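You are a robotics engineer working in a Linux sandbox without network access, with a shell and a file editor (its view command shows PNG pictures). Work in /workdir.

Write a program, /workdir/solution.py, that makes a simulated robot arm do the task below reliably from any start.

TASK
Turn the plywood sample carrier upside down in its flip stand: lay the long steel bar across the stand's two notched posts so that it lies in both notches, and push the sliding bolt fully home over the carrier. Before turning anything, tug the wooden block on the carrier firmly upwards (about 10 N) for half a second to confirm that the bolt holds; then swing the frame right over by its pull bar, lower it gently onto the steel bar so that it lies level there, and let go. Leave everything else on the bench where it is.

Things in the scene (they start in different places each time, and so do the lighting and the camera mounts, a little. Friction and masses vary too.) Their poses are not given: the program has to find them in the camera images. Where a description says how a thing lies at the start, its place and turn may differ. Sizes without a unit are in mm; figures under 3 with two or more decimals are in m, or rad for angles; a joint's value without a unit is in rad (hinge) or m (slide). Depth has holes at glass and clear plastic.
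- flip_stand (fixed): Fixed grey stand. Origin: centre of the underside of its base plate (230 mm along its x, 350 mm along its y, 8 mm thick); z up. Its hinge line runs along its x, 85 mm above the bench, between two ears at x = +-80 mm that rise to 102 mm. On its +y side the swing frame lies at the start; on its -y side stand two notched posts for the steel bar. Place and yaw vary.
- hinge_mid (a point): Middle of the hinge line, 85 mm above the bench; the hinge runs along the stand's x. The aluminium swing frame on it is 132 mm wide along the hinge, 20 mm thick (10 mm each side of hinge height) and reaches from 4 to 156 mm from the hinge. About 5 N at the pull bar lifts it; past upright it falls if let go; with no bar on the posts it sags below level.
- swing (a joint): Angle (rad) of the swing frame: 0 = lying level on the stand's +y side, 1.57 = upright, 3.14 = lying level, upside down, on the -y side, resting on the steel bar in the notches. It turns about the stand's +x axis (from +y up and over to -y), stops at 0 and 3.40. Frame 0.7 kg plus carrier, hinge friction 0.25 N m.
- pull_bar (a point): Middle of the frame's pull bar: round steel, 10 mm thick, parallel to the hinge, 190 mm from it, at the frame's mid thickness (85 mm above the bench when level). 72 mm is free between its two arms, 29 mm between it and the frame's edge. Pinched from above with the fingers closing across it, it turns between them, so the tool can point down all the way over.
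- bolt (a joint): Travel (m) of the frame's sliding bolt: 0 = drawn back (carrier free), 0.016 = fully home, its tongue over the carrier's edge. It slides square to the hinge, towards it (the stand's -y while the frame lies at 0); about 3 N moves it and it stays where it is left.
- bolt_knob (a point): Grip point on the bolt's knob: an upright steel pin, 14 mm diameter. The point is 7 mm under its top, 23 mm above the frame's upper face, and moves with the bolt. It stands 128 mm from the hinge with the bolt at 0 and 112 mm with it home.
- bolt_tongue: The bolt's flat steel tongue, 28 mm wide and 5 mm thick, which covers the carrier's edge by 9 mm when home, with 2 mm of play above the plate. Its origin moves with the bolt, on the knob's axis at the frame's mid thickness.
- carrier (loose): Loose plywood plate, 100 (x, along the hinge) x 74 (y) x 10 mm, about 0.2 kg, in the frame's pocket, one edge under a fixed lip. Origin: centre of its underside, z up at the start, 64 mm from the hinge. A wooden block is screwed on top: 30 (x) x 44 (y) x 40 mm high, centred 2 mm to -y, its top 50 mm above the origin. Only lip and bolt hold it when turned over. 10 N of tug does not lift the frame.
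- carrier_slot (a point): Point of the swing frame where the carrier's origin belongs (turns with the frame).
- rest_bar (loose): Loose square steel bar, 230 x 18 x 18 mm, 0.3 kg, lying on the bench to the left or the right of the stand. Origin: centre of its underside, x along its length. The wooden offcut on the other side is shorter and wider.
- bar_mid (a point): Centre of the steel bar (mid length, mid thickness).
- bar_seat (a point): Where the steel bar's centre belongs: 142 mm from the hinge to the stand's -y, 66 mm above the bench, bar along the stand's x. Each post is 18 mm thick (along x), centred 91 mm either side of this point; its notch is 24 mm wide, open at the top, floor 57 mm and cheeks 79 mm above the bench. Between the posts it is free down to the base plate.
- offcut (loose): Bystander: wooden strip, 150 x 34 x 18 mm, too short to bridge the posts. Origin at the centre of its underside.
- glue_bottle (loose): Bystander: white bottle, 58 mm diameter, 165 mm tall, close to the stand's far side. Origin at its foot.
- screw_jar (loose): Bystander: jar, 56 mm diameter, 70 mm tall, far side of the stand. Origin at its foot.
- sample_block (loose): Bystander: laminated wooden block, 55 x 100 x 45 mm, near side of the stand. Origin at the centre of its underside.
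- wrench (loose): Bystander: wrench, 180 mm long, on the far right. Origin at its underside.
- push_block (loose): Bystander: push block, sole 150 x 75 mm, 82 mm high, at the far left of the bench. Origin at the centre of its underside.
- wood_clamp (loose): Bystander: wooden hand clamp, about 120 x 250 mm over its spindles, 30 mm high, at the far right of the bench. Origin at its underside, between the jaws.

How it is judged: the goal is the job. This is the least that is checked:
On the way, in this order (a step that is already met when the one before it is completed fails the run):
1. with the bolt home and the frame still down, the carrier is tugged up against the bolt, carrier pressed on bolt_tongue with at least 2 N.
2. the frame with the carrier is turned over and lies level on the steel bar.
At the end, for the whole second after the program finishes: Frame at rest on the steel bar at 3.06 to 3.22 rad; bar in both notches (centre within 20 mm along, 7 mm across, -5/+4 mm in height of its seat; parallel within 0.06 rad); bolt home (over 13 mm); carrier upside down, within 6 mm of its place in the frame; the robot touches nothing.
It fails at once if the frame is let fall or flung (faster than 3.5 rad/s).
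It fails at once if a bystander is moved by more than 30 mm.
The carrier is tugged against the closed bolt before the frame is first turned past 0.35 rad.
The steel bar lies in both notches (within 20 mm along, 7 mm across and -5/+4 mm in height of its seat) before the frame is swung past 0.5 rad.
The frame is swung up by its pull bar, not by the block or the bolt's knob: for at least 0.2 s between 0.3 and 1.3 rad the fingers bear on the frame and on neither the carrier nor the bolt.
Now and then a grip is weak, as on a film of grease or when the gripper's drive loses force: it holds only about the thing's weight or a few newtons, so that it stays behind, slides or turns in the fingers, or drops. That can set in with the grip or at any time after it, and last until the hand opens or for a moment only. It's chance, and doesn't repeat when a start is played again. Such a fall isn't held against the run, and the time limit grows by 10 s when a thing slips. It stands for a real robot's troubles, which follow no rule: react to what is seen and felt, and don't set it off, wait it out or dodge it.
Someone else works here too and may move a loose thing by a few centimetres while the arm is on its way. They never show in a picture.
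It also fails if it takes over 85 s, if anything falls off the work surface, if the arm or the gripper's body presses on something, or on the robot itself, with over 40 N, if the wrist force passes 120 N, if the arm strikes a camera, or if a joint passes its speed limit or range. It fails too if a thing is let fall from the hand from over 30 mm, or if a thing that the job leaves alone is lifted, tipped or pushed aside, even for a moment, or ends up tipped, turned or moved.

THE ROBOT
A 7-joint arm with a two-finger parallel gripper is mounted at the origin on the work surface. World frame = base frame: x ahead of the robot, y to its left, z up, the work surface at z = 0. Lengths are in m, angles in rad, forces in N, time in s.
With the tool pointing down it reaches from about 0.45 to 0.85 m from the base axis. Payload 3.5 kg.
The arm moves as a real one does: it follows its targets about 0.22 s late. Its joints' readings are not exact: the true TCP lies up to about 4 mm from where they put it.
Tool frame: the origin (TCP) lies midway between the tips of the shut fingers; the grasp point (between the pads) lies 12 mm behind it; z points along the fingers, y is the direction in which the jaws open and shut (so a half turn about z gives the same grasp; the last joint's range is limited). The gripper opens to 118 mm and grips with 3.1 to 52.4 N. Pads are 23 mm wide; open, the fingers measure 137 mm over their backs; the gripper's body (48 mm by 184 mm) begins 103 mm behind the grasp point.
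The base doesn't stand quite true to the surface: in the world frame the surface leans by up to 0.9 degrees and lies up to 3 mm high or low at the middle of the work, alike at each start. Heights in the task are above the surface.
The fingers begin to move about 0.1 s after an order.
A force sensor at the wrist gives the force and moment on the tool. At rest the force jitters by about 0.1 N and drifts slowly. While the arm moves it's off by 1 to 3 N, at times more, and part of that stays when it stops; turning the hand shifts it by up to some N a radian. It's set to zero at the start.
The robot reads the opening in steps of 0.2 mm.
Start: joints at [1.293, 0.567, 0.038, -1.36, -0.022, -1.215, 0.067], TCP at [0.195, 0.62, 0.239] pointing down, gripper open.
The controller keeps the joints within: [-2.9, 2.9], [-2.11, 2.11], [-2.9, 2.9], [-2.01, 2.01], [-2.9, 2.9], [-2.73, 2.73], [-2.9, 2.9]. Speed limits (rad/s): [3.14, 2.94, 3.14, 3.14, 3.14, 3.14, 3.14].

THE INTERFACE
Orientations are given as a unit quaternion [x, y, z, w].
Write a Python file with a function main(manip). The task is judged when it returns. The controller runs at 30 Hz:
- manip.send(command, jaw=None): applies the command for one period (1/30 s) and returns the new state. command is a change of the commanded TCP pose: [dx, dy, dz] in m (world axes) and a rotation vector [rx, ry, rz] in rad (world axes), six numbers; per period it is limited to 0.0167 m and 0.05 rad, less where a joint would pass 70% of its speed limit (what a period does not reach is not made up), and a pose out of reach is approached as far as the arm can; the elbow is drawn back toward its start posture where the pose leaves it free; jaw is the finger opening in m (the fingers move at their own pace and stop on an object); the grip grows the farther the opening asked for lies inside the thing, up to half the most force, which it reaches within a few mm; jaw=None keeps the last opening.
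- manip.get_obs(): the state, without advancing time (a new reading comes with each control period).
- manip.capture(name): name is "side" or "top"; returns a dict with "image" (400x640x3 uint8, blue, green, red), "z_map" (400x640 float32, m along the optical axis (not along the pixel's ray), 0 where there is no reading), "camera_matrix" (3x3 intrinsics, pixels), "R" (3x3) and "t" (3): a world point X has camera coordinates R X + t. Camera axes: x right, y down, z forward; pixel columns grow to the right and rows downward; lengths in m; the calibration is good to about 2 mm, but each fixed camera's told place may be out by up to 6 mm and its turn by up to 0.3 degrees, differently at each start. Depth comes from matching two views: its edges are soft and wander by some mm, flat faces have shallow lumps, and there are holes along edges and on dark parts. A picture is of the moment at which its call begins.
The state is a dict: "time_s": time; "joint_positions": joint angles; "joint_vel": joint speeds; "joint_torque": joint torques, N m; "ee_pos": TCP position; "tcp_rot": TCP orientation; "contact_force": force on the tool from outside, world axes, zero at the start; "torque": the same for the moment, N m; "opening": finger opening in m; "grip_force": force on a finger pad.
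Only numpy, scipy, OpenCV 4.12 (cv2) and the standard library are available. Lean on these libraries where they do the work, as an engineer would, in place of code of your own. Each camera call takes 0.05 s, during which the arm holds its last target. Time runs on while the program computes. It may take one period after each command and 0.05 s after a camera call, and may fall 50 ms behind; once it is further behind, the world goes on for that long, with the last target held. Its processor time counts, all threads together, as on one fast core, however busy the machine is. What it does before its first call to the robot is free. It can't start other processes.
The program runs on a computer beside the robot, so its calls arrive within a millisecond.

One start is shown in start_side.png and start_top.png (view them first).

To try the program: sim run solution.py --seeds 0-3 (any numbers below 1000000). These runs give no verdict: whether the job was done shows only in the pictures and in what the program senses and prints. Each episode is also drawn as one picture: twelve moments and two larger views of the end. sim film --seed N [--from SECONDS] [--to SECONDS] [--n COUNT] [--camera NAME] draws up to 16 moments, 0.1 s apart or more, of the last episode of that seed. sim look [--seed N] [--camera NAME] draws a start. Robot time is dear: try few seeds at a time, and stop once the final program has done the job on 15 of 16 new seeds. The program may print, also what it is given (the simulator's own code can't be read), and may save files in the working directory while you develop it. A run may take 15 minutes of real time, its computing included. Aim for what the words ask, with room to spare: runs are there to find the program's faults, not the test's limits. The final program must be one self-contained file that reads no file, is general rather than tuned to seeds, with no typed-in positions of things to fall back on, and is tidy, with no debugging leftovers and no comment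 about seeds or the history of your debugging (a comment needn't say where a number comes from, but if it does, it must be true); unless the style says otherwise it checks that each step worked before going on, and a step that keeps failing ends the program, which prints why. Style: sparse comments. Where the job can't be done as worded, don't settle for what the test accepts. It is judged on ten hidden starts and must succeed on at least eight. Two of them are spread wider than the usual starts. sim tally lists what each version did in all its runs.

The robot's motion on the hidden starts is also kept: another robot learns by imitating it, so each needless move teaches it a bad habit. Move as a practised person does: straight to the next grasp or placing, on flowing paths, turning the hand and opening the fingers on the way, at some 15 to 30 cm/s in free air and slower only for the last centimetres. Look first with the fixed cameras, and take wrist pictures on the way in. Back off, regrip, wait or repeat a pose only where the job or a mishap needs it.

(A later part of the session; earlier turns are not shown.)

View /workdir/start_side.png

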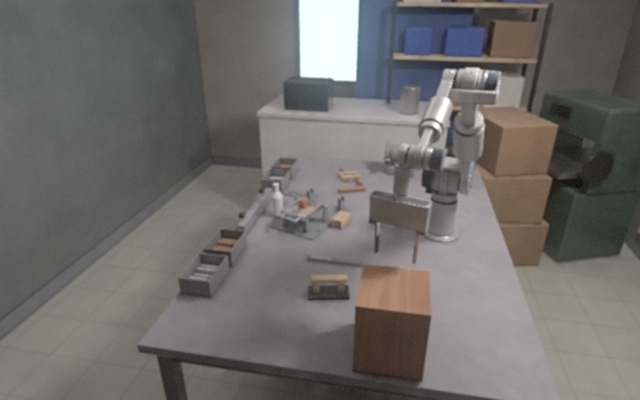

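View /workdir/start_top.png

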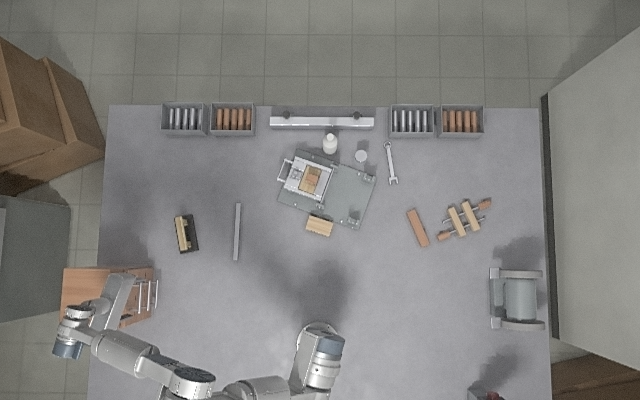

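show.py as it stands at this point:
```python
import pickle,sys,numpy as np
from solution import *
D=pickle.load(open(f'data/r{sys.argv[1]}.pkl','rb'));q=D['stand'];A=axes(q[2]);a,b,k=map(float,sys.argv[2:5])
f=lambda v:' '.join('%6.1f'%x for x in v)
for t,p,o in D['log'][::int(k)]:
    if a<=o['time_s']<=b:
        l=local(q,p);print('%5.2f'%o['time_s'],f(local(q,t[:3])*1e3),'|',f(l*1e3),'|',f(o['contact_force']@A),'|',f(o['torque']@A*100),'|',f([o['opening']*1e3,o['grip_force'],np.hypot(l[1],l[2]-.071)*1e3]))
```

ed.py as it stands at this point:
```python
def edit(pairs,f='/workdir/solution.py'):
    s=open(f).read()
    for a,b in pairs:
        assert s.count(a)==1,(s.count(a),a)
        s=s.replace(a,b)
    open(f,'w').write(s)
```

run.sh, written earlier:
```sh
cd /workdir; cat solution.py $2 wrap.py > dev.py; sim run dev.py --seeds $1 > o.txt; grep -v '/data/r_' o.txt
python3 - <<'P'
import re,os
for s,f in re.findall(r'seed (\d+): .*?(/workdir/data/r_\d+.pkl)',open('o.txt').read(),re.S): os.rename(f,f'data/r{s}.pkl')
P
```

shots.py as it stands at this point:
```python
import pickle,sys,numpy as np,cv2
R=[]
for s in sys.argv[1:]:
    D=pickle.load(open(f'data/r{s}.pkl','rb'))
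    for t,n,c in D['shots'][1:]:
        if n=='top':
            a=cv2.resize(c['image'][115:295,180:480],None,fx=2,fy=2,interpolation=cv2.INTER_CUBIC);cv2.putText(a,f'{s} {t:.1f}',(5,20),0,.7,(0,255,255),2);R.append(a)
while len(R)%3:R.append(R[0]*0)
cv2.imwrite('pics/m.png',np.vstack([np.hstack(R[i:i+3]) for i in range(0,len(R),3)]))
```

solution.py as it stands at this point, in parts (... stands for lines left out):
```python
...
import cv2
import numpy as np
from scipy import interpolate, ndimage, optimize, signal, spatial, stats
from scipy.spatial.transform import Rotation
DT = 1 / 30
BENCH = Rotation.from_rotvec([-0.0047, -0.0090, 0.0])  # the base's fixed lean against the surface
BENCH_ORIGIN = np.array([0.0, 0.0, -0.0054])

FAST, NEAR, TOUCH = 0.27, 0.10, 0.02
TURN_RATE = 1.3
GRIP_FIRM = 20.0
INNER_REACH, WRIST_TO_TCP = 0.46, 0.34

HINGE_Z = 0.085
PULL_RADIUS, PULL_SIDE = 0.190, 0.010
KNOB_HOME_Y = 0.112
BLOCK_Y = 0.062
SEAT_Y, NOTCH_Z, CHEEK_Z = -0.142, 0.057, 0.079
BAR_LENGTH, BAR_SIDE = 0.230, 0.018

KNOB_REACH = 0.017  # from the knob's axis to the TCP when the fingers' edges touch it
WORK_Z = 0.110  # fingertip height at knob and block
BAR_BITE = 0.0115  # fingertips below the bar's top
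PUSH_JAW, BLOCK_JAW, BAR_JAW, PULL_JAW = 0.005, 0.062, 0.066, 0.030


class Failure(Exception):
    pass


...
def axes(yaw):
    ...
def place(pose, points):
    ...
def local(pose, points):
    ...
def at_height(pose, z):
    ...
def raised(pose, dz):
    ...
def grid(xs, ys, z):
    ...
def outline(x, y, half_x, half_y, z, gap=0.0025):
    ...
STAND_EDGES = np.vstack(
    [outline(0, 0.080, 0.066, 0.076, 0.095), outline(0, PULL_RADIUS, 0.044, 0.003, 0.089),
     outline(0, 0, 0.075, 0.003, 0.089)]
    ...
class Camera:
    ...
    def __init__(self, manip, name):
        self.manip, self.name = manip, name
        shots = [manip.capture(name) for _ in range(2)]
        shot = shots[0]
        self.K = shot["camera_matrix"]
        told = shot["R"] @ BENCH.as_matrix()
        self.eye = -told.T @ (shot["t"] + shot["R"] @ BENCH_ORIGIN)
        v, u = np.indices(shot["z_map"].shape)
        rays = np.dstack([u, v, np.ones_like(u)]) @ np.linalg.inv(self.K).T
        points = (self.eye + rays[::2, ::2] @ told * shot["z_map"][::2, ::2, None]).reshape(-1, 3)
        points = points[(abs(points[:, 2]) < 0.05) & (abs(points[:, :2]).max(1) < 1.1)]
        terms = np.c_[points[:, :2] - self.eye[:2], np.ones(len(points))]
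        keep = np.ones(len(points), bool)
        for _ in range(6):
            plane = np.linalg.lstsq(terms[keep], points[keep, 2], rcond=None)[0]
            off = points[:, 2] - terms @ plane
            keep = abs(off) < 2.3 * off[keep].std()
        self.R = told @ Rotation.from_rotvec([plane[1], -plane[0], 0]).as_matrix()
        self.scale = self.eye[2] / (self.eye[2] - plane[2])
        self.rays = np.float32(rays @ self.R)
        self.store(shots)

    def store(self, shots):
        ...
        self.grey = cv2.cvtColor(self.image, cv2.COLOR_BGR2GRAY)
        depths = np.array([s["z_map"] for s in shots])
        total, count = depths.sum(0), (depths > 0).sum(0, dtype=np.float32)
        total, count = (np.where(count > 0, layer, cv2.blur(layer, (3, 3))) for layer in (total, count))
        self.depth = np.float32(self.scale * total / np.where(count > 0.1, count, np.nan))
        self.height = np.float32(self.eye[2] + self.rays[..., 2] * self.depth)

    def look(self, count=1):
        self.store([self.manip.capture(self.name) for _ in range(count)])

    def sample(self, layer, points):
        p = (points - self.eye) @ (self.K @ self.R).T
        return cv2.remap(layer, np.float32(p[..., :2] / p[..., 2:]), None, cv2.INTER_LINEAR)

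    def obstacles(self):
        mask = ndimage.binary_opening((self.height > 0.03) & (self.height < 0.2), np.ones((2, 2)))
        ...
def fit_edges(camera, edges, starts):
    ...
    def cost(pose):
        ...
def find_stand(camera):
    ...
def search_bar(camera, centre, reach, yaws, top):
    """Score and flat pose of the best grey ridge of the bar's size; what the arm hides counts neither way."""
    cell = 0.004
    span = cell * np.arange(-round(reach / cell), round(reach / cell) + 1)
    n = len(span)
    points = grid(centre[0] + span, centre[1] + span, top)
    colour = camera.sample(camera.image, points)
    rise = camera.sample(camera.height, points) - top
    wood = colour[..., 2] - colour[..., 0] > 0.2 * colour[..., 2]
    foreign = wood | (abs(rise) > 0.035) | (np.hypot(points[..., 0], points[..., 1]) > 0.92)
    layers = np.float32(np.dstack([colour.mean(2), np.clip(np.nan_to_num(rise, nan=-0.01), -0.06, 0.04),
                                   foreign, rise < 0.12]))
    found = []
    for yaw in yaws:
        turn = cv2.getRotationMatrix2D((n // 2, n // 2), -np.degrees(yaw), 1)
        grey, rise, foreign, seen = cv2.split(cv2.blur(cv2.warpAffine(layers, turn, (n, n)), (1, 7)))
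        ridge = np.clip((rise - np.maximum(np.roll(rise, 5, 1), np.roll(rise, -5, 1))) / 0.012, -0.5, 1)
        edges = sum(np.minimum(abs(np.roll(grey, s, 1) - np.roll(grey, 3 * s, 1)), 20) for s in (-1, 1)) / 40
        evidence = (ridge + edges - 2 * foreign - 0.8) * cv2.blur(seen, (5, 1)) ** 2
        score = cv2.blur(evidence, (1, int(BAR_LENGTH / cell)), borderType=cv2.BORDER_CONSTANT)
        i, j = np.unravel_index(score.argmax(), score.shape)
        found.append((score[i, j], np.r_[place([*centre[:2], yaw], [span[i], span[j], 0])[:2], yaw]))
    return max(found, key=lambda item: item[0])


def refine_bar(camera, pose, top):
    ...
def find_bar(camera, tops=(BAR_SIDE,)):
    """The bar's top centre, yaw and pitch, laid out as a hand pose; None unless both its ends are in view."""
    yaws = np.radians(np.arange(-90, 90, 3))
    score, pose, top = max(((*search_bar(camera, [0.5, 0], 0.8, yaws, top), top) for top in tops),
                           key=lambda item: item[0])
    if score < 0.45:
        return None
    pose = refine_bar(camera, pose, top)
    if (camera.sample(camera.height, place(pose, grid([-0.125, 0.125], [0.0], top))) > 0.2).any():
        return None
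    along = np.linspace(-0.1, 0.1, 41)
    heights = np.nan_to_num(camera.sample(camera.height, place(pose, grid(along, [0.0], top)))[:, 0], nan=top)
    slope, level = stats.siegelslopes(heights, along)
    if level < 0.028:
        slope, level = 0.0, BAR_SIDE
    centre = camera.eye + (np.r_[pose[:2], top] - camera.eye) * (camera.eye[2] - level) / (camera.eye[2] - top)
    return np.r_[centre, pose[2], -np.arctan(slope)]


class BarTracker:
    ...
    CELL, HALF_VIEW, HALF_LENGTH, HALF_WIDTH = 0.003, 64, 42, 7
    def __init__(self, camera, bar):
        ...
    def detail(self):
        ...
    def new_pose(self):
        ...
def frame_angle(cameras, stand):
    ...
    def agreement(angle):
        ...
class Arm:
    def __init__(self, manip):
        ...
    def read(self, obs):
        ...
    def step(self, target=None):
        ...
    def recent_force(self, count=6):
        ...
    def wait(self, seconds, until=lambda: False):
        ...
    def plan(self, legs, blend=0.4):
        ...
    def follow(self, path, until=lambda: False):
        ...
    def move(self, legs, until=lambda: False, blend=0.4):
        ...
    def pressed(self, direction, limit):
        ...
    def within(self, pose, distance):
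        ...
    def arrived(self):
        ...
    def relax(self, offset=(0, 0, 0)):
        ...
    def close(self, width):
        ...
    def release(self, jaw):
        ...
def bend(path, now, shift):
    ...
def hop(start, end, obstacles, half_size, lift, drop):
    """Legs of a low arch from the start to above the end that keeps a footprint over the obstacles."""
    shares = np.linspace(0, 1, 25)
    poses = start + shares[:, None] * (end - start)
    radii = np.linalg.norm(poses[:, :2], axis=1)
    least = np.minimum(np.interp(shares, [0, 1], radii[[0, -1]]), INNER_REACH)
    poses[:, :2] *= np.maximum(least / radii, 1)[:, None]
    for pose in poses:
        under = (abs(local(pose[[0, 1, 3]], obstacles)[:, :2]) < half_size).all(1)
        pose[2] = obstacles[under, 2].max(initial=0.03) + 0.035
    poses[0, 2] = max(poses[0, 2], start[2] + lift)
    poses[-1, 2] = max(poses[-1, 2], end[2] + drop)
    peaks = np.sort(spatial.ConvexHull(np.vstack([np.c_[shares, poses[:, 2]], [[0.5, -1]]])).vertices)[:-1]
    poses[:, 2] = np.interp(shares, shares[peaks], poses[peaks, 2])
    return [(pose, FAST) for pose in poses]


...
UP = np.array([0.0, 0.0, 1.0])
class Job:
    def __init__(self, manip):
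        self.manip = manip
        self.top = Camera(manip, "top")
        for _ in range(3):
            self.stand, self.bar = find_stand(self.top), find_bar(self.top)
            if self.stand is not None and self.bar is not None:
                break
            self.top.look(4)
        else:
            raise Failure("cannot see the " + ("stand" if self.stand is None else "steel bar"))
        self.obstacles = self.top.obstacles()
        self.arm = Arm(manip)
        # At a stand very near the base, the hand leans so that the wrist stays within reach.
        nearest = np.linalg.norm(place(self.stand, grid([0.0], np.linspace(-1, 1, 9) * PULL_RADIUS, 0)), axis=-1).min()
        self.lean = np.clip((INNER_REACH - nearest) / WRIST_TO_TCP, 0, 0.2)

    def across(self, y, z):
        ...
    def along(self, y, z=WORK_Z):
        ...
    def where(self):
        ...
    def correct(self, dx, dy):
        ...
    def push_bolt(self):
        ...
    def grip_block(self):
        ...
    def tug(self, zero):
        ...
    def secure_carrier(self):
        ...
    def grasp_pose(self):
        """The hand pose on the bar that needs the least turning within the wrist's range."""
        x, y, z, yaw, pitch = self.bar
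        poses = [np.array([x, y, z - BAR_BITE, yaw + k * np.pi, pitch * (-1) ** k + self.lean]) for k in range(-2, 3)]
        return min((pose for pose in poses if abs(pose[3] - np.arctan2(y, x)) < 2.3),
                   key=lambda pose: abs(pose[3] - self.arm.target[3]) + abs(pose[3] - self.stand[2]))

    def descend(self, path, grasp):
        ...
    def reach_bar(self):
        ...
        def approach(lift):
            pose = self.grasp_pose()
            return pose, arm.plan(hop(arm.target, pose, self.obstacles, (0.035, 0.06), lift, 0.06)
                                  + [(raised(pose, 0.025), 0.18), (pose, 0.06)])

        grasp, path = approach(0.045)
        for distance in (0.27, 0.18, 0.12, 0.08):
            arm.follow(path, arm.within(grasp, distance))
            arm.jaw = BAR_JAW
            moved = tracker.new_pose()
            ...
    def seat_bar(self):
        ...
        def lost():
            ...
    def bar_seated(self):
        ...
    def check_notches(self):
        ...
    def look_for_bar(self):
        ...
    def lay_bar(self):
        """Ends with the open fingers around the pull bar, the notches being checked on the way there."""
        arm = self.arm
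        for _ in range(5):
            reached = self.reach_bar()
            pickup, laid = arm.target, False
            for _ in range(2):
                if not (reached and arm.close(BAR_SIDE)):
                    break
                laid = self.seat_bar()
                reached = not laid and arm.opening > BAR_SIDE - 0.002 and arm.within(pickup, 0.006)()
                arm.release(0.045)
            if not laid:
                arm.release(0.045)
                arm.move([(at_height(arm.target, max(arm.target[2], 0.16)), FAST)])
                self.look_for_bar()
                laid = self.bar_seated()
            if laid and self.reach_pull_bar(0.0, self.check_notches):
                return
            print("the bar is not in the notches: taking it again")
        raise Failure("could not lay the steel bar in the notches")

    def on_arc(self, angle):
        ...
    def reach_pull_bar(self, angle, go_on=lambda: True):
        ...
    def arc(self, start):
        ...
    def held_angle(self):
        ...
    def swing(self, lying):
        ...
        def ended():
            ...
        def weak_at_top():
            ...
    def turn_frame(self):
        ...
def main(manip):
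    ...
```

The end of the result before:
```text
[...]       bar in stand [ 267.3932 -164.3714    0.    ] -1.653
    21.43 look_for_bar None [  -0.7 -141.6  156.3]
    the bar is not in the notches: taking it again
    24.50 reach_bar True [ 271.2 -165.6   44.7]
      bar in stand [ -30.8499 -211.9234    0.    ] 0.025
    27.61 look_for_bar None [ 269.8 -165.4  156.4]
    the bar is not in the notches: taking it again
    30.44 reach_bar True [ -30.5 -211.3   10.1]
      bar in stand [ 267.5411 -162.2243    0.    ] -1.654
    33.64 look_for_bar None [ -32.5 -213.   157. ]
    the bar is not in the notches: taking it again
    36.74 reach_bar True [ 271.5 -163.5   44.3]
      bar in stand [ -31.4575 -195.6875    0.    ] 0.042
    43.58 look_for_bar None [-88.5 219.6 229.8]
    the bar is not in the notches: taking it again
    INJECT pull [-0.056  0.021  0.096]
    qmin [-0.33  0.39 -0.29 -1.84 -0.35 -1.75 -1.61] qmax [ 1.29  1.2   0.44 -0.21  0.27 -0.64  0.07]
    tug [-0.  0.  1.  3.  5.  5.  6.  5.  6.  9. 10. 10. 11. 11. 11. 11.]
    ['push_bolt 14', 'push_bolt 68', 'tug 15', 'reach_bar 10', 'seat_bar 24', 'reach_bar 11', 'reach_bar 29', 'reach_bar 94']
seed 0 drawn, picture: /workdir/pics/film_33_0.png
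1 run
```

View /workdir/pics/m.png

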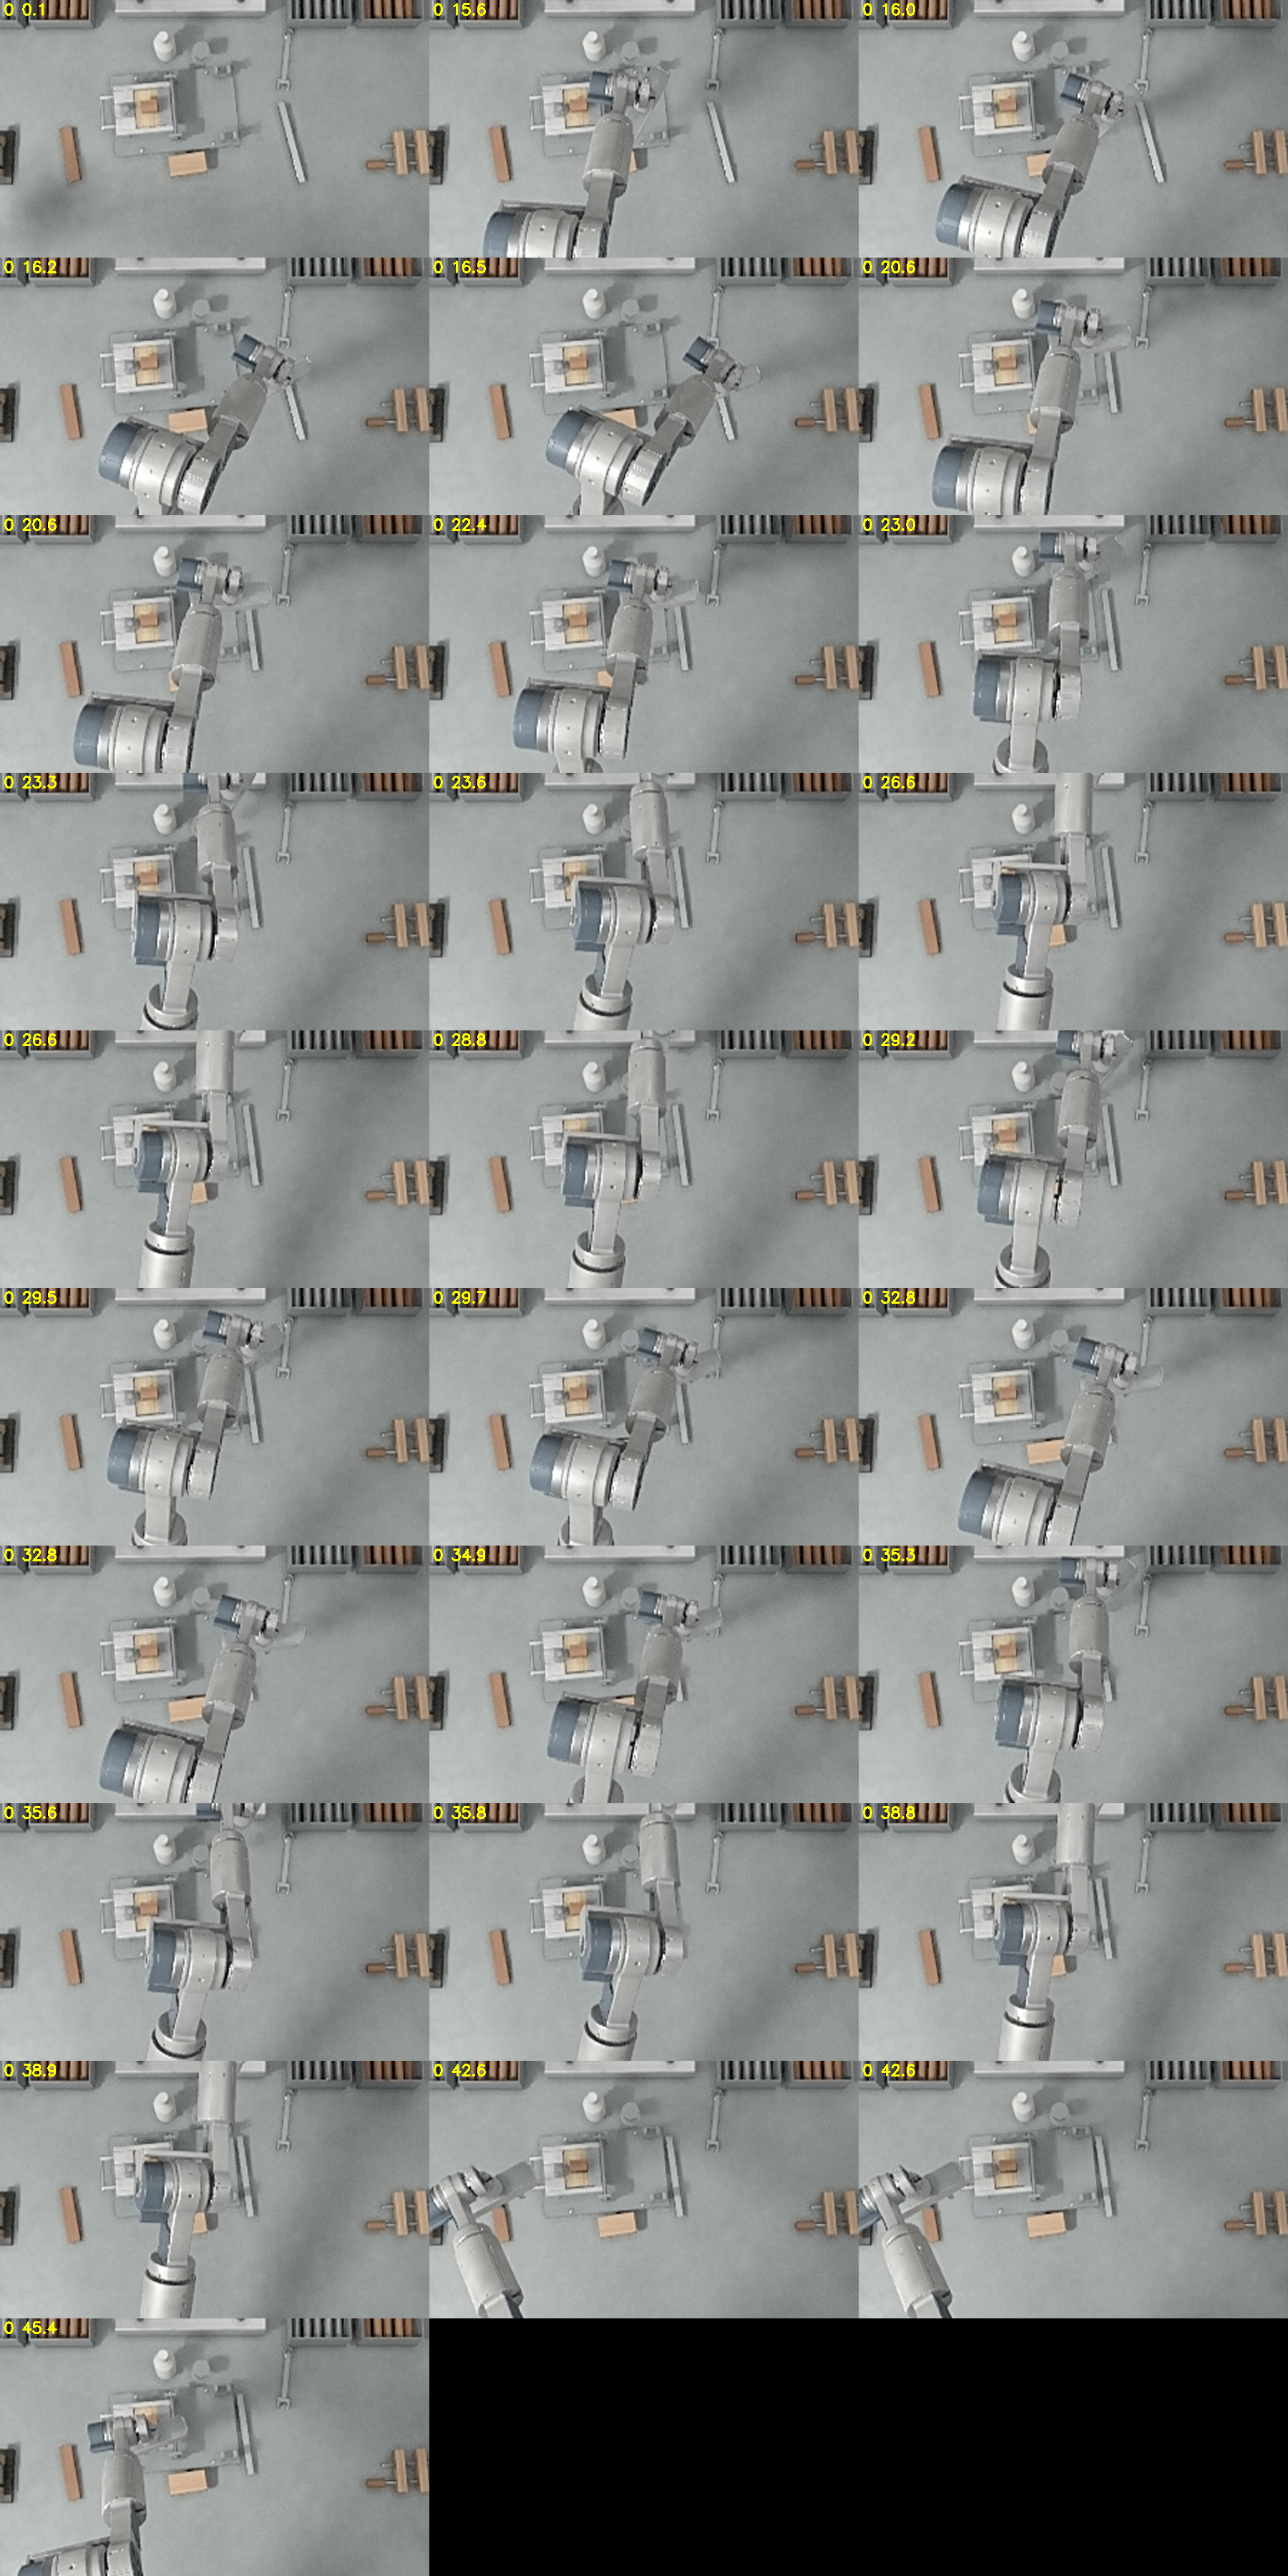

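```bash
cd /workdir; python3 show.py 0 7 7.9 3; echo; python3 show.py 0 30.2 31.9 3; echo; python3 show.py 0 42.3 46 4; python3 - <<'E'
import pickle
from solution import *
D=pickle.load(open('data/r0.pkl','rb'));np.set_printoptions(precision=3,suppress=True)
for t,p,o in D['log'][600::25]: print(round(o['time_s'],1),t,p,(BENCH.inv()*Rotation.from_quat(o['tcp_rot'])).as_euler('xyz'))
E
```

```text
 7.07   15.6   67.9  110.0 |   14.6   68.8  110.0 |   -3.7    0.2   -0.1 |    0.9   13.4    0.0 |   89.4    0.0   79.1
 7.17   15.6   67.9  110.0 |   15.0   68.7  110.0 |   -3.5    0.7    0.2 |    2.5   11.1    0.5 |   70.6    0.0   78.9
 7.27   15.6   67.9  110.0 |    9.2   68.6  109.4 |  -36.5    4.8   29.5 |   77.3  752.3  -13.7 |   48.1   15.8   78.6
 7.37   15.6   67.9  110.0 |   -0.1   68.5  109.1 |  -39.9    8.8   32.3 |  173.5  827.6  -18.3 |   30.1   26.1   78.4
 7.47   -0.1   68.5  109.2 |   -0.1   68.5  109.2 |  -38.4    7.3   22.3 |  147.1  784.5  -18.7 |   30.1   26.1   78.5
 7.57   -0.1   68.5  109.2 |   -0.1   68.5  109.2 |  -30.1   10.4   32.1 |  205.9  656.4  -18.9 |   30.1   26.0   78.4
 7.67   -0.1   68.5  109.2 |    5.2   67.2  109.6 |   -2.6    0.9   -0.3 |    5.7    1.9    0.8 |   44.5    0.0   77.5
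 7.77   -0.1   68.5  110.7 |    2.4   65.5  109.7 |   -3.6    0.4   -0.1 |    0.5   14.0   -0.0 |   59.5    0.0   76.1
 7.87   -0.1   68.5  120.1 |    0.9   66.4  109.6 |   -3.4    0.4   -0.2 |    1.2   13.3    0.0 |   61.7    0.0   76.8

30.27  -30.8 -211.9    7.6 |  -30.1 -211.2   18.1 |    6.8   -7.2   -0.2 |  -24.2  -21.2   -8.0 |   66.0    0.0  217.7
30.38  -30.8 -211.9    6.6 |  -30.3 -211.0   12.6 |    6.8   -7.0   -0.7 |  -22.9  -21.4   -8.9 |   66.0    0.0  218.9
30.48  -30.8 -211.9    6.5 |  -30.6 -211.4    9.1 |    6.3   -7.3   -0.2 |  -24.9  -21.1   -8.6 |   66.0    0.0  220.3
30.57  -30.8 -211.9    6.5 |  -30.6 -210.5    7.9 |   -0.8   10.7   33.7 |  519.6  137.9   14.6 |   63.4   17.1  219.8
30.68  -30.8 -211.9    6.5 |  -30.9 -201.6    7.2 |   -3.2   43.7   80.2 | 1355.5  173.5   11.4 |   45.0   39.8  211.4
30.77  -30.8 -211.9    6.5 |  -31.0 -195.9    7.1 |   -7.9   43.7   80.8 | 1324.2  292.5   21.6 |   33.7   40.4  206.1
30.88  -30.8 -211.9    6.5 |  -31.1 -194.1    7.1 |   -9.1   42.2   81.9 | 1289.3  320.6   23.7 |   30.1   41.1  204.3
30.98  -30.8 -211.9    6.5 |  -31.1 -192.9    7.1 |  -10.3   42.0   83.0 | 1280.6  346.0   22.6 |   27.7   41.9  203.2
31.07  -30.8 -211.9    6.5 |  -31.1 -192.4    7.1 |   -9.3   41.7   81.4 | 1270.3  325.3   17.6 |   26.5   41.3  202.7
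31.18  -30.8 -211.9    6.5 |  -31.1 -192.1    7.1 |   -8.3   41.9   80.9 | 1267.1  308.1   15.6 |   26.2   41.0  202.5
31.27  -30.8 -211.9    6.5 |  -31.2 -191.9    7.1 |   -7.4   41.9   79.9 | 1263.9  292.6   13.9 |   25.7   40.6  202.3
31.38  -30.8 -211.9    6.5 |  -31.1 -191.7    7.1 |   -6.8   41.7   79.4 | 1261.4  276.5   11.5 |   25.3   40.3  202.1
31.48  -30.8 -211.9    6.5 |  -30.8 -198.4    7.4 |   -5.0   15.0   55.9 |  632.8  229.4   13.3 |   39.2   27.8  208.4
31.57  -30.8 -211.9    7.9 |  -30.9 -201.2    7.3 |   -1.3   19.2   61.0 |  751.9  144.6    9.4 |   44.6   30.5  211.0
31.68  -30.8 -211.9   17.5 |  -30.9 -201.5    7.4 |    0.7   18.1   51.4 |  694.3  102.6    3.7 |   45.1   25.7  211.3
31.77  -30.8 -211.9   38.5 |  -30.6 -204.0    8.1 |    6.5   -7.4   -1.3 |  -29.7  -18.3   -7.5 |   45.1    0.0  213.5
31.88  -30.8 -211.9   65.0 |  -31.1 -208.3   15.5 |    6.3   -6.9   -1.3 |  -27.4  -24.9   -7.3 |   45.0    0.0  215.5

42.38  -90.7  222.9  230.0 |  -84.9  211.7  229.6 |    5.2   -3.3    0.0 |   -7.1  -15.2   -4.3 |   45.0    0.0  264.5
42.51  -90.7  222.9  230.0 |  -88.5  219.6  229.8 |    5.1   -4.1   -0.0 |  -11.3  -16.6   -4.8 |   45.0    0.0  271.0
43.72  -90.7  222.9  233.4 |  -90.1  222.8  229.9 |    5.2   -4.1    0.0 |  -13.1  -16.5   -4.3 |   45.0    0.0  273.7
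43.85  -90.7  222.7  251.1 |  -90.1  222.9  230.8 |    6.0   -3.7   -0.4 |  -10.0  -23.8   -4.5 |   45.0    0.0  274.3
43.98  -90.5  221.1  254.9 |  -92.3  221.6  240.3 |    5.8   -4.6    0.6 |  -16.0  -16.8   -5.3 |   45.0    0.0  278.9
44.12  -90.0  217.6  225.8 |  -90.4  222.9  250.7 |    5.7   -3.8    1.2 |  -12.4  -20.5   -5.0 |   45.0    0.0  286.4
44.25  -89.4  213.7  190.0 |  -87.9  224.1  243.0 |    6.4   -3.6    1.2 |  -10.1  -18.2   -5.2 |   45.0    0.0  282.5
44.38  -88.9  209.8  154.3 |  -87.6  222.3  213.8 |    4.0   -3.9   -0.6 |  -12.6  -15.8   -4.2 |   45.0    0.0  264.2
44.52  -87.6  200.5  123.9 |  -87.0  219.2  179.3 |    6.6   -3.1    0.5 |  -11.2  -15.7   -5.1 |   45.0    0.0  244.5
44.65  -83.9  174.8  110.1 |  -86.2  212.4  146.7 |    5.9   -4.7   -0.0 |   -6.7  -15.6   -5.0 |   45.0    0.0  225.4
44.78  -79.0  139.8  105.5 |  -84.0  194.7  124.5 |    4.7   -2.7   -1.2 |   -7.3  -14.9   -4.2 |   45.0    0.0  201.9
44.92  -74.0  104.4  101.4 |  -79.1  165.4  114.2 |    5.6   -2.4   -0.2 |  -11.2  -16.9   -4.1 |   45.0    0.0  171.0
45.05  -68.9   69.0   97.3 |  -73.3  131.5  108.7 |    5.5   -6.0    1.2 |  -14.4  -17.7   -5.3 |   45.0    0.0  136.8
45.18  -63.9   33.6   93.2 |  -67.7   96.4  104.2 |    5.8   -4.9    0.3 |  -13.6  -18.4   -6.0 |   45.0    0.0  102.0
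45.32  -58.9   -1.8   89.0 |  -62.5   61.0   99.8 |    6.5   -4.4   -0.6 |  -14.8  -20.5   -5.5 |   45.0    0.0   67.4
45.50  -53.9  -37.2   84.9 |  -57.1   26.2   96.4 |   -6.8   43.7   59.9 | 1037.4  176.3   50.6 |   19.3   30.0   36.5
21.7 [ 0.605 -0.096  0.181  0.083 -0.   ] [ 0.605 -0.096  0.162] [-3.142  0.001  0.082]
22.6 [ 0.671 -0.097  0.073  0.443 -0.009] [ 0.63  -0.096  0.077] [-3.14   0.002  0.238]
23.5 [ 0.863 -0.097  0.096  1.503 -0.036] [ 0.823 -0.096  0.098] [ 3.136 -0.03   1.274]
24.4 [ 0.876 -0.097  0.041  1.571 -0.038] [ 0.878 -0.098  0.048] [ 3.136 -0.037  1.569]
25.2 [ 0.876 -0.097  0.041  1.571 -0.038] [ 0.879 -0.097  0.042] [ 3.133 -0.037  1.571]
26.1 [ 0.876 -0.097  0.134  1.571 -0.038] [ 0.874 -0.099  0.078] [-3.134 -0.036  1.569]
28.0 [ 0.875 -0.097  0.188  1.565 -0.038] [ 0.876 -0.098  0.173] [ 3.14  -0.036  1.571]
28.9 [ 0.743 -0.129  0.087  0.913 -0.021] [ 0.789 -0.113  0.092] [-3.137 -0.025  1.139]
29.8 [ 0.58  -0.169  0.034  0.108  0.   ] [ 0.593 -0.163  0.057] [-3.139  0.001  0.168]
30.7 [ 0.58  -0.169  0.007  0.108  0.   ] [ 0.579 -0.158  0.007] [-3.125  0.007  0.11 ]
31.5 [ 0.58  -0.169  0.007  0.108  0.   ] [ 0.579 -0.157  0.007] [-3.126  0.009  0.114]
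32.3 [ 0.58  -0.169  0.159  0.108  0.   ] [ 0.579 -0.166  0.125] [-3.136  0.003  0.109]
34.1 [ 0.583 -0.168  0.173  0.121 -0.001] [ 0.581 -0.168  0.18 ] [ 3.141 -0.002  0.11 ]
35.0 [ 0.704 -0.138  0.079  0.72  -0.025] [ 0.659 -0.149  0.077] [ 3.14  -0.019  0.495]
36.0 [ 0.876 -0.095  0.073  1.57  -0.059] [ 0.864 -0.103  0.096] [ 3.135 -0.056  1.492]
36.8 [ 0.876 -0.095  0.041  1.57  -0.059] [ 0.877 -0.095  0.043] [ 3.139 -0.059  1.569]
37.6 [ 0.876 -0.095  0.041  1.57  -0.059] [ 0.879 -0.095  0.041] [ 3.133 -0.058  1.57 ]
38.5 [ 0.876 -0.095  0.158  1.57  -0.059] [ 0.876 -0.096  0.12 ] [-3.138 -0.059  1.567]
40.2 [ 0.835 -0.077  0.212  1.387 -0.052] [ 0.869 -0.087  0.185] [-3.132 -0.062  1.538]
41.0 [ 0.63   0.014  0.225  0.462 -0.015] [ 0.685 -0.005  0.221] [-3.14  -0.018  0.709]
41.8 [0.517 0.182 0.23  0.338 0.   ] [0.536 0.128 0.23 ] [3.141 0.004 0.245]
43.8 [0.485 0.26  0.237 0.492 0.   ] [0.485 0.26  0.23 ] [-3.142 -0.     0.494]
44.6 [0.492 0.227 0.115 0.463 0.   ] [0.489 0.254 0.162] [ 3.141 -0.008  0.497]
45.5 [0.541 0.012 0.086 0.271 0.   ] [0.533 0.071 0.096] [-3.129 -0.008  0.325]
```

```bash
cd /workdir; python3 - <<'E'
from ed import edit
edit([("[[0.5, -1]]])).vertices)[:-1]","[[0, -1], [1, -1]]])).vertices)[:-2]"),
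("max(poses[0, 2], start[2] + lift)","max(poses[0, 2], start[2], min(start[2] + lift, CLEAR_Z))"),
("max(arm.target[2], 0.16)","max(arm.target[2], CLEAR_Z)"),
("HINGE_Z = 0.085\n","PLATE_HALF, PLATE_Z = np.array([0.115, 0.175]), 0.008\nHINGE_Z, CLEAR_Z = 0.085, 0.16\n"),
("        self.store(shots)\n","        self.store(shots)\n        self.first_height = None\n"),
("    def look(self, count=1):\n","    def look(self, count=1):\n        if self.first_height is None:\n            self.first_height = self.height\n"),
("points[..., 1]) > 0.92)\n",'''points[..., 1]) > 0.9)
    if camera.first_height is not None:
        before = camera.sample(camera.first_height, points)
        foreign |= (before > 0.032) & (rise + top - before < 0.008)
'''),
('''        poses = [np.array([x, y, z - BAR_BITE, yaw + k * np.pi, pitch * (-1) ** k + self.lean]) for k in range(-2, 3)]
''','''        outside = (abs(local(self.stand, [x, y, 0])[:2]) - PLATE_HALF).max()
        floor = PLATE_Z + 0.005 if outside < self.bar_jaw / 2 + 0.014 else 0
        poses = [np.array([x, y, max(z - BAR_BITE, floor), yaw + k * np.pi, pitch * (-1) ** k + self.lean])
                 for k in range(-2, 3)]
'''),
("        self.arm = Arm(manip)\n","        self.arm = Arm(manip)\n        self.bar_jaw = BAR_JAW\n"),
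("            arm.jaw = BAR_JAW\n","            arm.jaw = self.bar_jaw\n"),
('''            print("the bar is not in the notches: taking it again")
''','''            print("the bar is not in the notches: taking it again")
            self.bar_jaw = TIGHT_JAW
'''),
("BAR_JAW, PULL_JAW = 0.005, 0.062, 0.066, 0.030","BAR_JAW, TIGHT_JAW, PULL_JAW = 0.005, 0.062, 0.066, 0.040, 0.030"),
("                arm.release(0.045)\n            if not laid:\n                arm.release(0.045)","                arm.release(TIGHT_JAW)\n            if not laid:\n                arm.release(TIGHT_JAW)"),
("    if level < 0.028:\n","    level += 0.003  # soft depth makes thin things read low\n    if level < 0.033:\n"),
])
E
cat > t4.py <<'E'
import pickle,sys
from solution import *
import solution
np.set_printoptions(precision=3,suppress=True)
class M:
    def __init__(s,L):s.L=list(L)
    def capture(s,n):return s.L.pop(0)
for s in sys.argv[1:]:
    S=[x for x in pickle.load(open(f'data/r{s}.pkl','rb'))['shots'] if x[1]=='top'];m=M(x[2] for x in S);c=Camera(m,'top')
    for t,_,_ in S[2:]:
        c.look();r=[search_bar(c,[.5,0],.8,np.radians(np.arange(-90,90,3)),z) for z in(.018,.06,.11)];print(s,round(t,1),np.array([x[0] for x in r]),find_bar(c,(.018,.06,.11)))
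E
python3 t4.py 0 13
```

```text
0 15.6 [0.889 0.099 0.103] [ 0.506 -0.279  0.018  0.235 -0.   ]
0 16.0 [0.874 0.1   0.102] [ 0.505 -0.279  0.018  0.234 -0.   ]
0 16.2 [0.581 0.101 0.103] None
0 16.5 [0.298 0.099 0.104] None
0 20.6 [0.468 0.1   0.103] None
0 20.6 [0.545 0.1   0.105] None
0 22.4 [0.498 0.1   0.105] None
0 23.0 [0.692 0.1   0.104] [ 0.583 -0.168  0.018  0.108 -0.   ]
0 23.3 [0.501 0.101 0.103] [ 0.583 -0.167  0.018  0.107 -0.   ]
0 23.6 [0.176 0.101 0.108] None
0 26.6 [0.925 0.101 0.102] [ 0.583 -0.168  0.018  0.11  -0.   ]
0 26.6 [0.806 0.099 0.102] [ 0.582 -0.168  0.018  0.108 -0.   ]
0 28.8 [0.573 0.101 0.103] [ 0.583 -0.168  0.018  0.109 -0.   ]
0 29.2 [0.397 0.101 0.105] None
0 29.5 [0.461 0.103 0.104] None
0 29.7 [0.379 0.101 0.103] None
0 32.8 [0.251 0.101 0.104] None
0 32.8 [0.189 0.101 0.102] None
0 34.9 [0.103 0.1   0.105] None
0 35.3 [0.104 0.101 0.107] None
0 35.6 [0.168 0.1   0.102] None
0 35.8 [0.103 0.101 0.104] None
0 38.8 [0.384 0.099 0.105] None
0 38.9 [0.506 0.1   0.107] [ 0.581 -0.151  0.018  0.123 -0.   ]
0 42.6 [0.727 0.1   0.105] [ 0.581 -0.151  0.018  0.124 -0.   ]
0 42.6 [0.617 0.101 0.102] [ 0.581 -0.151  0.018  0.124 -0.   ]
0 45.4 [0.801 0.1   0.104] [ 0.581 -0.151  0.018  0.124 -0.   ]
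13 8.4 [0.131 0.103 0.103] None
13 8.8 [0.102 0.102 0.101] None
13 9.1 [0.306 0.1   0.102] None
13 9.3 [0.4   0.1   0.102] None
13 13.4 [0.708 0.1   0.101] None
13 13.4 [0.724 0.101 0.101] None
13 16.4 [0.813 0.104 0.101] [ 0.393  0.139  0.018 -1.421 -0.   ]
13 16.5 [0.945 0.103 0.1  ] [ 0.393  0.139  0.018 -1.421 -0.   ]
13 17.4 [0.862 0.102 0.101] [ 0.393  0.139  0.018 -1.421 -0.   ]
13 18.5 [0.873 0.103 0.103] None
13 19.2 [0.773 0.102 0.104] [ 0.393  0.139  0.018 -1.42  -0.   ]
13 19.7 [0.345 0.104 0.101] None
13 28.9 [0.098 1.166 0.103] [ 0.532 -0.17   0.066 -0.17  -0.03 ]
13 36.8 [0.202 0.103 0.103] None
```

```bash
cd /workdir; python3 - <<'E'
from ed import edit
s=open('solution.py').read()
def between(a,b): i=s.index(a); return s[i:s.index(b,i)]
edit([(between("    heights = np.nan_to_num(camera","    if level < 0.033"),'''    heights = np.nan_to_num(camera.sample(camera.height, place(pose, grid(along, [0, -0.025, 0.025], top))), nan=top)
    slope, level = stats.siegelslopes(heights[:, 0], along)
    level += 0.2 * (level - np.median(heights[:, 1:]))  # soft depth makes thin things read low
''')])
E
(cat mess.py; echo "FAULTS=[('bar',lambda p,t:p[1]>-.24),('pull',lambda p,t:.1<t<1)];ERR0=(0,0);ERR1=(0,0)")>f1.py
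(cat mess.py; echo "FAULTS=[('bar',lambda p,t:p[1]<.0),('pull',lambda p,t:1.15<t)];ERR0=(0,0);ERR1=(0,0)")>f2.py
bash run.sh 0 f1.py; bash run.sh 8 f2.py
```

```text
seed 0: ran (38.78 s, 2.17 s of it while the program computed)
  peaks (forces smoothed over 0.04 s; joint_speed as a share of its limit): {'wrist_N': 26.34, 'joint_speed': 0.21}
  printed:
    stand [0.5959 0.0463 0.0821] bar [ 0.5052 -0.2791  0.018   0.2335 -0.    ]
    0.49 correct [0. 0.] [-350.5  603.1  244.9]
    4.76 correct [ 0.     -0.6199] [ -0.1 129.  110. ]
    4.96 push_bolt True [  1.3 128.4 110.2]
    6.26 correct [-2.452  0.   ] [ -0.   62.4 109.9]
    7.39 tug True [ -0.3  61.7 111.8]
    7.59 correct [0. 0.] [  0.   59.  112.8]
    10.53 reach_bar True [-116.3 -316.6    9.8]
    INJECT bar [-0.068 -0.239  0.088]
    12.69 seat_bar False [  -1.6 -144.6  101.6]
      bar in stand [ -26.6658 -223.2854    0.    ] -0.005
      bar in stand [ -27.3264 -223.1295    0.    ] -0.002
    17.68 look_for_bar None [-79.2 195.4 233. ]
    the bar is not in the notches: taking it again
    20.58 reach_bar True [ -26.  -222.2    9.7]
    23.45 seat_bar True [   0.4 -141.4   63.5]
      bar in stand [  -0.3728 -141.4426    0.    ] 0.004
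    25.30 check_notches True [ -2.8 136.  159.8]
    26.57 correct [ 0.     -0.7977] [  0.4 190.   66.6]
    INJECT pull [0.    0.188 0.092]
    27.83 swing False [ -1.4 127.8 208.5]
    28.98 frame_angle 0.0 
    the frame is not over: taking the pull bar again
    31.23 correct [ 0.     -0.0816] [  0.4 190.   66.6]
    36.23 swing True [   2.1 -189.3   64.3]
    37.35 frame_angle 3.16 
    done
    qmin [-0.33  0.39 -0.29 -1.77 -0.03 -1.27 -1.43] qmax [ 1.29  0.78  0.04 -1.36  0.27 -0.64  0.37]
    tug [-23.   0.  -3.   3.   4.   5.   6.   8.  10.  11.  11.  12.  12.  12.]
    ['push_bolt 14', 'tug 33', 'reach_bar 10', 'seat_bar 25', 'reach_bar 12', 'seat_bar 16', 'swing 27', 'swing 25']
seed 0 drawn, picture: /workdir/pics/film_34_0.png
1 run
seed 8: ran (45.59 s, 3.73 s of it while the program computed)
  peaks (forces smoothed over 0.04 s; joint_speed as a share of its limit): {'wrist_N': 28.59, 'joint_speed': 0.3}; upsets: ['rest_bar was moved 16 mm at 9.6 s']
  printed:
    stand [ 0.5414 -0.0271  0.1932] bar [ 0.5365  0.3595  0.018   1.1465 -0.    ]
    0.40 correct [0. 0.] [-213.9  699.8  244.5]
    4.57 correct [0.     1.6866] [  0.3 128.9 110.5]
    4.77 push_bolt True [  0.6 127.9 110.4]
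    6.07 correct [0.034 0.   ] [  0.   62.5 110.5]
    8.07 tug True [ -0.8  61.3 112.6]
    8.27 correct [0. 0.] [ -0.8  59.1 114.2]
    9.98 new_pose [0.5451 0.3736 1.1465] [ 56.  306.7  98.5]
    the bar has been moved
    11.07 reach_bar True [ 81.5 393.1   9. ]
    INJECT bar [ 0.016 -0.002  0.181]
    14.43 seat_bar False [  -3.2 -140.1  113.5]
      bar in stand [   2.4546 -108.5741    0.    ] 0.012
    19.41 look_for_bar None [ 19.9 194.4 232.5]
    the bar is not in the notches: taking it again
    21.91 reach_bar True [   2.6 -108.2   16.9]
    the grip on the bar is weak: setting it down
    23.31 seat_bar False [   2.6 -107.7   20.6]
      bar in stand [   0.1994 -108.475     0.    ] 0.019
    28.69 look_for_bar None [ 16.7 224.7 233.2]
    the bar is not in the notches: taking it again
    31.32 reach_bar True [   0.7 -108.3   16.3]
    34.16 seat_bar True [   0.2 -142.    63. ]
      bar in stand [   0.7456 -141.8954    0.    ] 0.003
    36.01 check_notches True [  0.4 139.9 160.6]
    37.31 correct [ 0.     -0.3995] [  0.3 190.   66.8]
    INJECT pull [0.    0.072 0.245]
    the grip on the pull bar is weak: renewing it while the frame is balanced
    43.04 swing True [   1.8 -189.4   69.4]
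    44.16 frame_angle 3.16 
    done
    qmin [-0.27  0.36 -0.24 -1.88 -0.03 -1.22 -1.68] qmax [ 1.29  0.86  0.04 -1.36  0.17 -0.63  0.16]
    tug [ 0.  0.  2.  3.  4.  4.  4.  4.  4.  4.  4.  4.  4.  4.  4.  5. 13. 14. 14. 14. 14. 14.]
    ['push_bolt 16', 'tug 16', 'reach_bar 5', 'seat_bar 26', 'reach_bar 10', 'seat_bar 32', 'reach_bar 9', 'seat_bar 22', 'swing 25']
seed 8 drawn, picture: /workdir/pics/film_35_8.png
1 run
```

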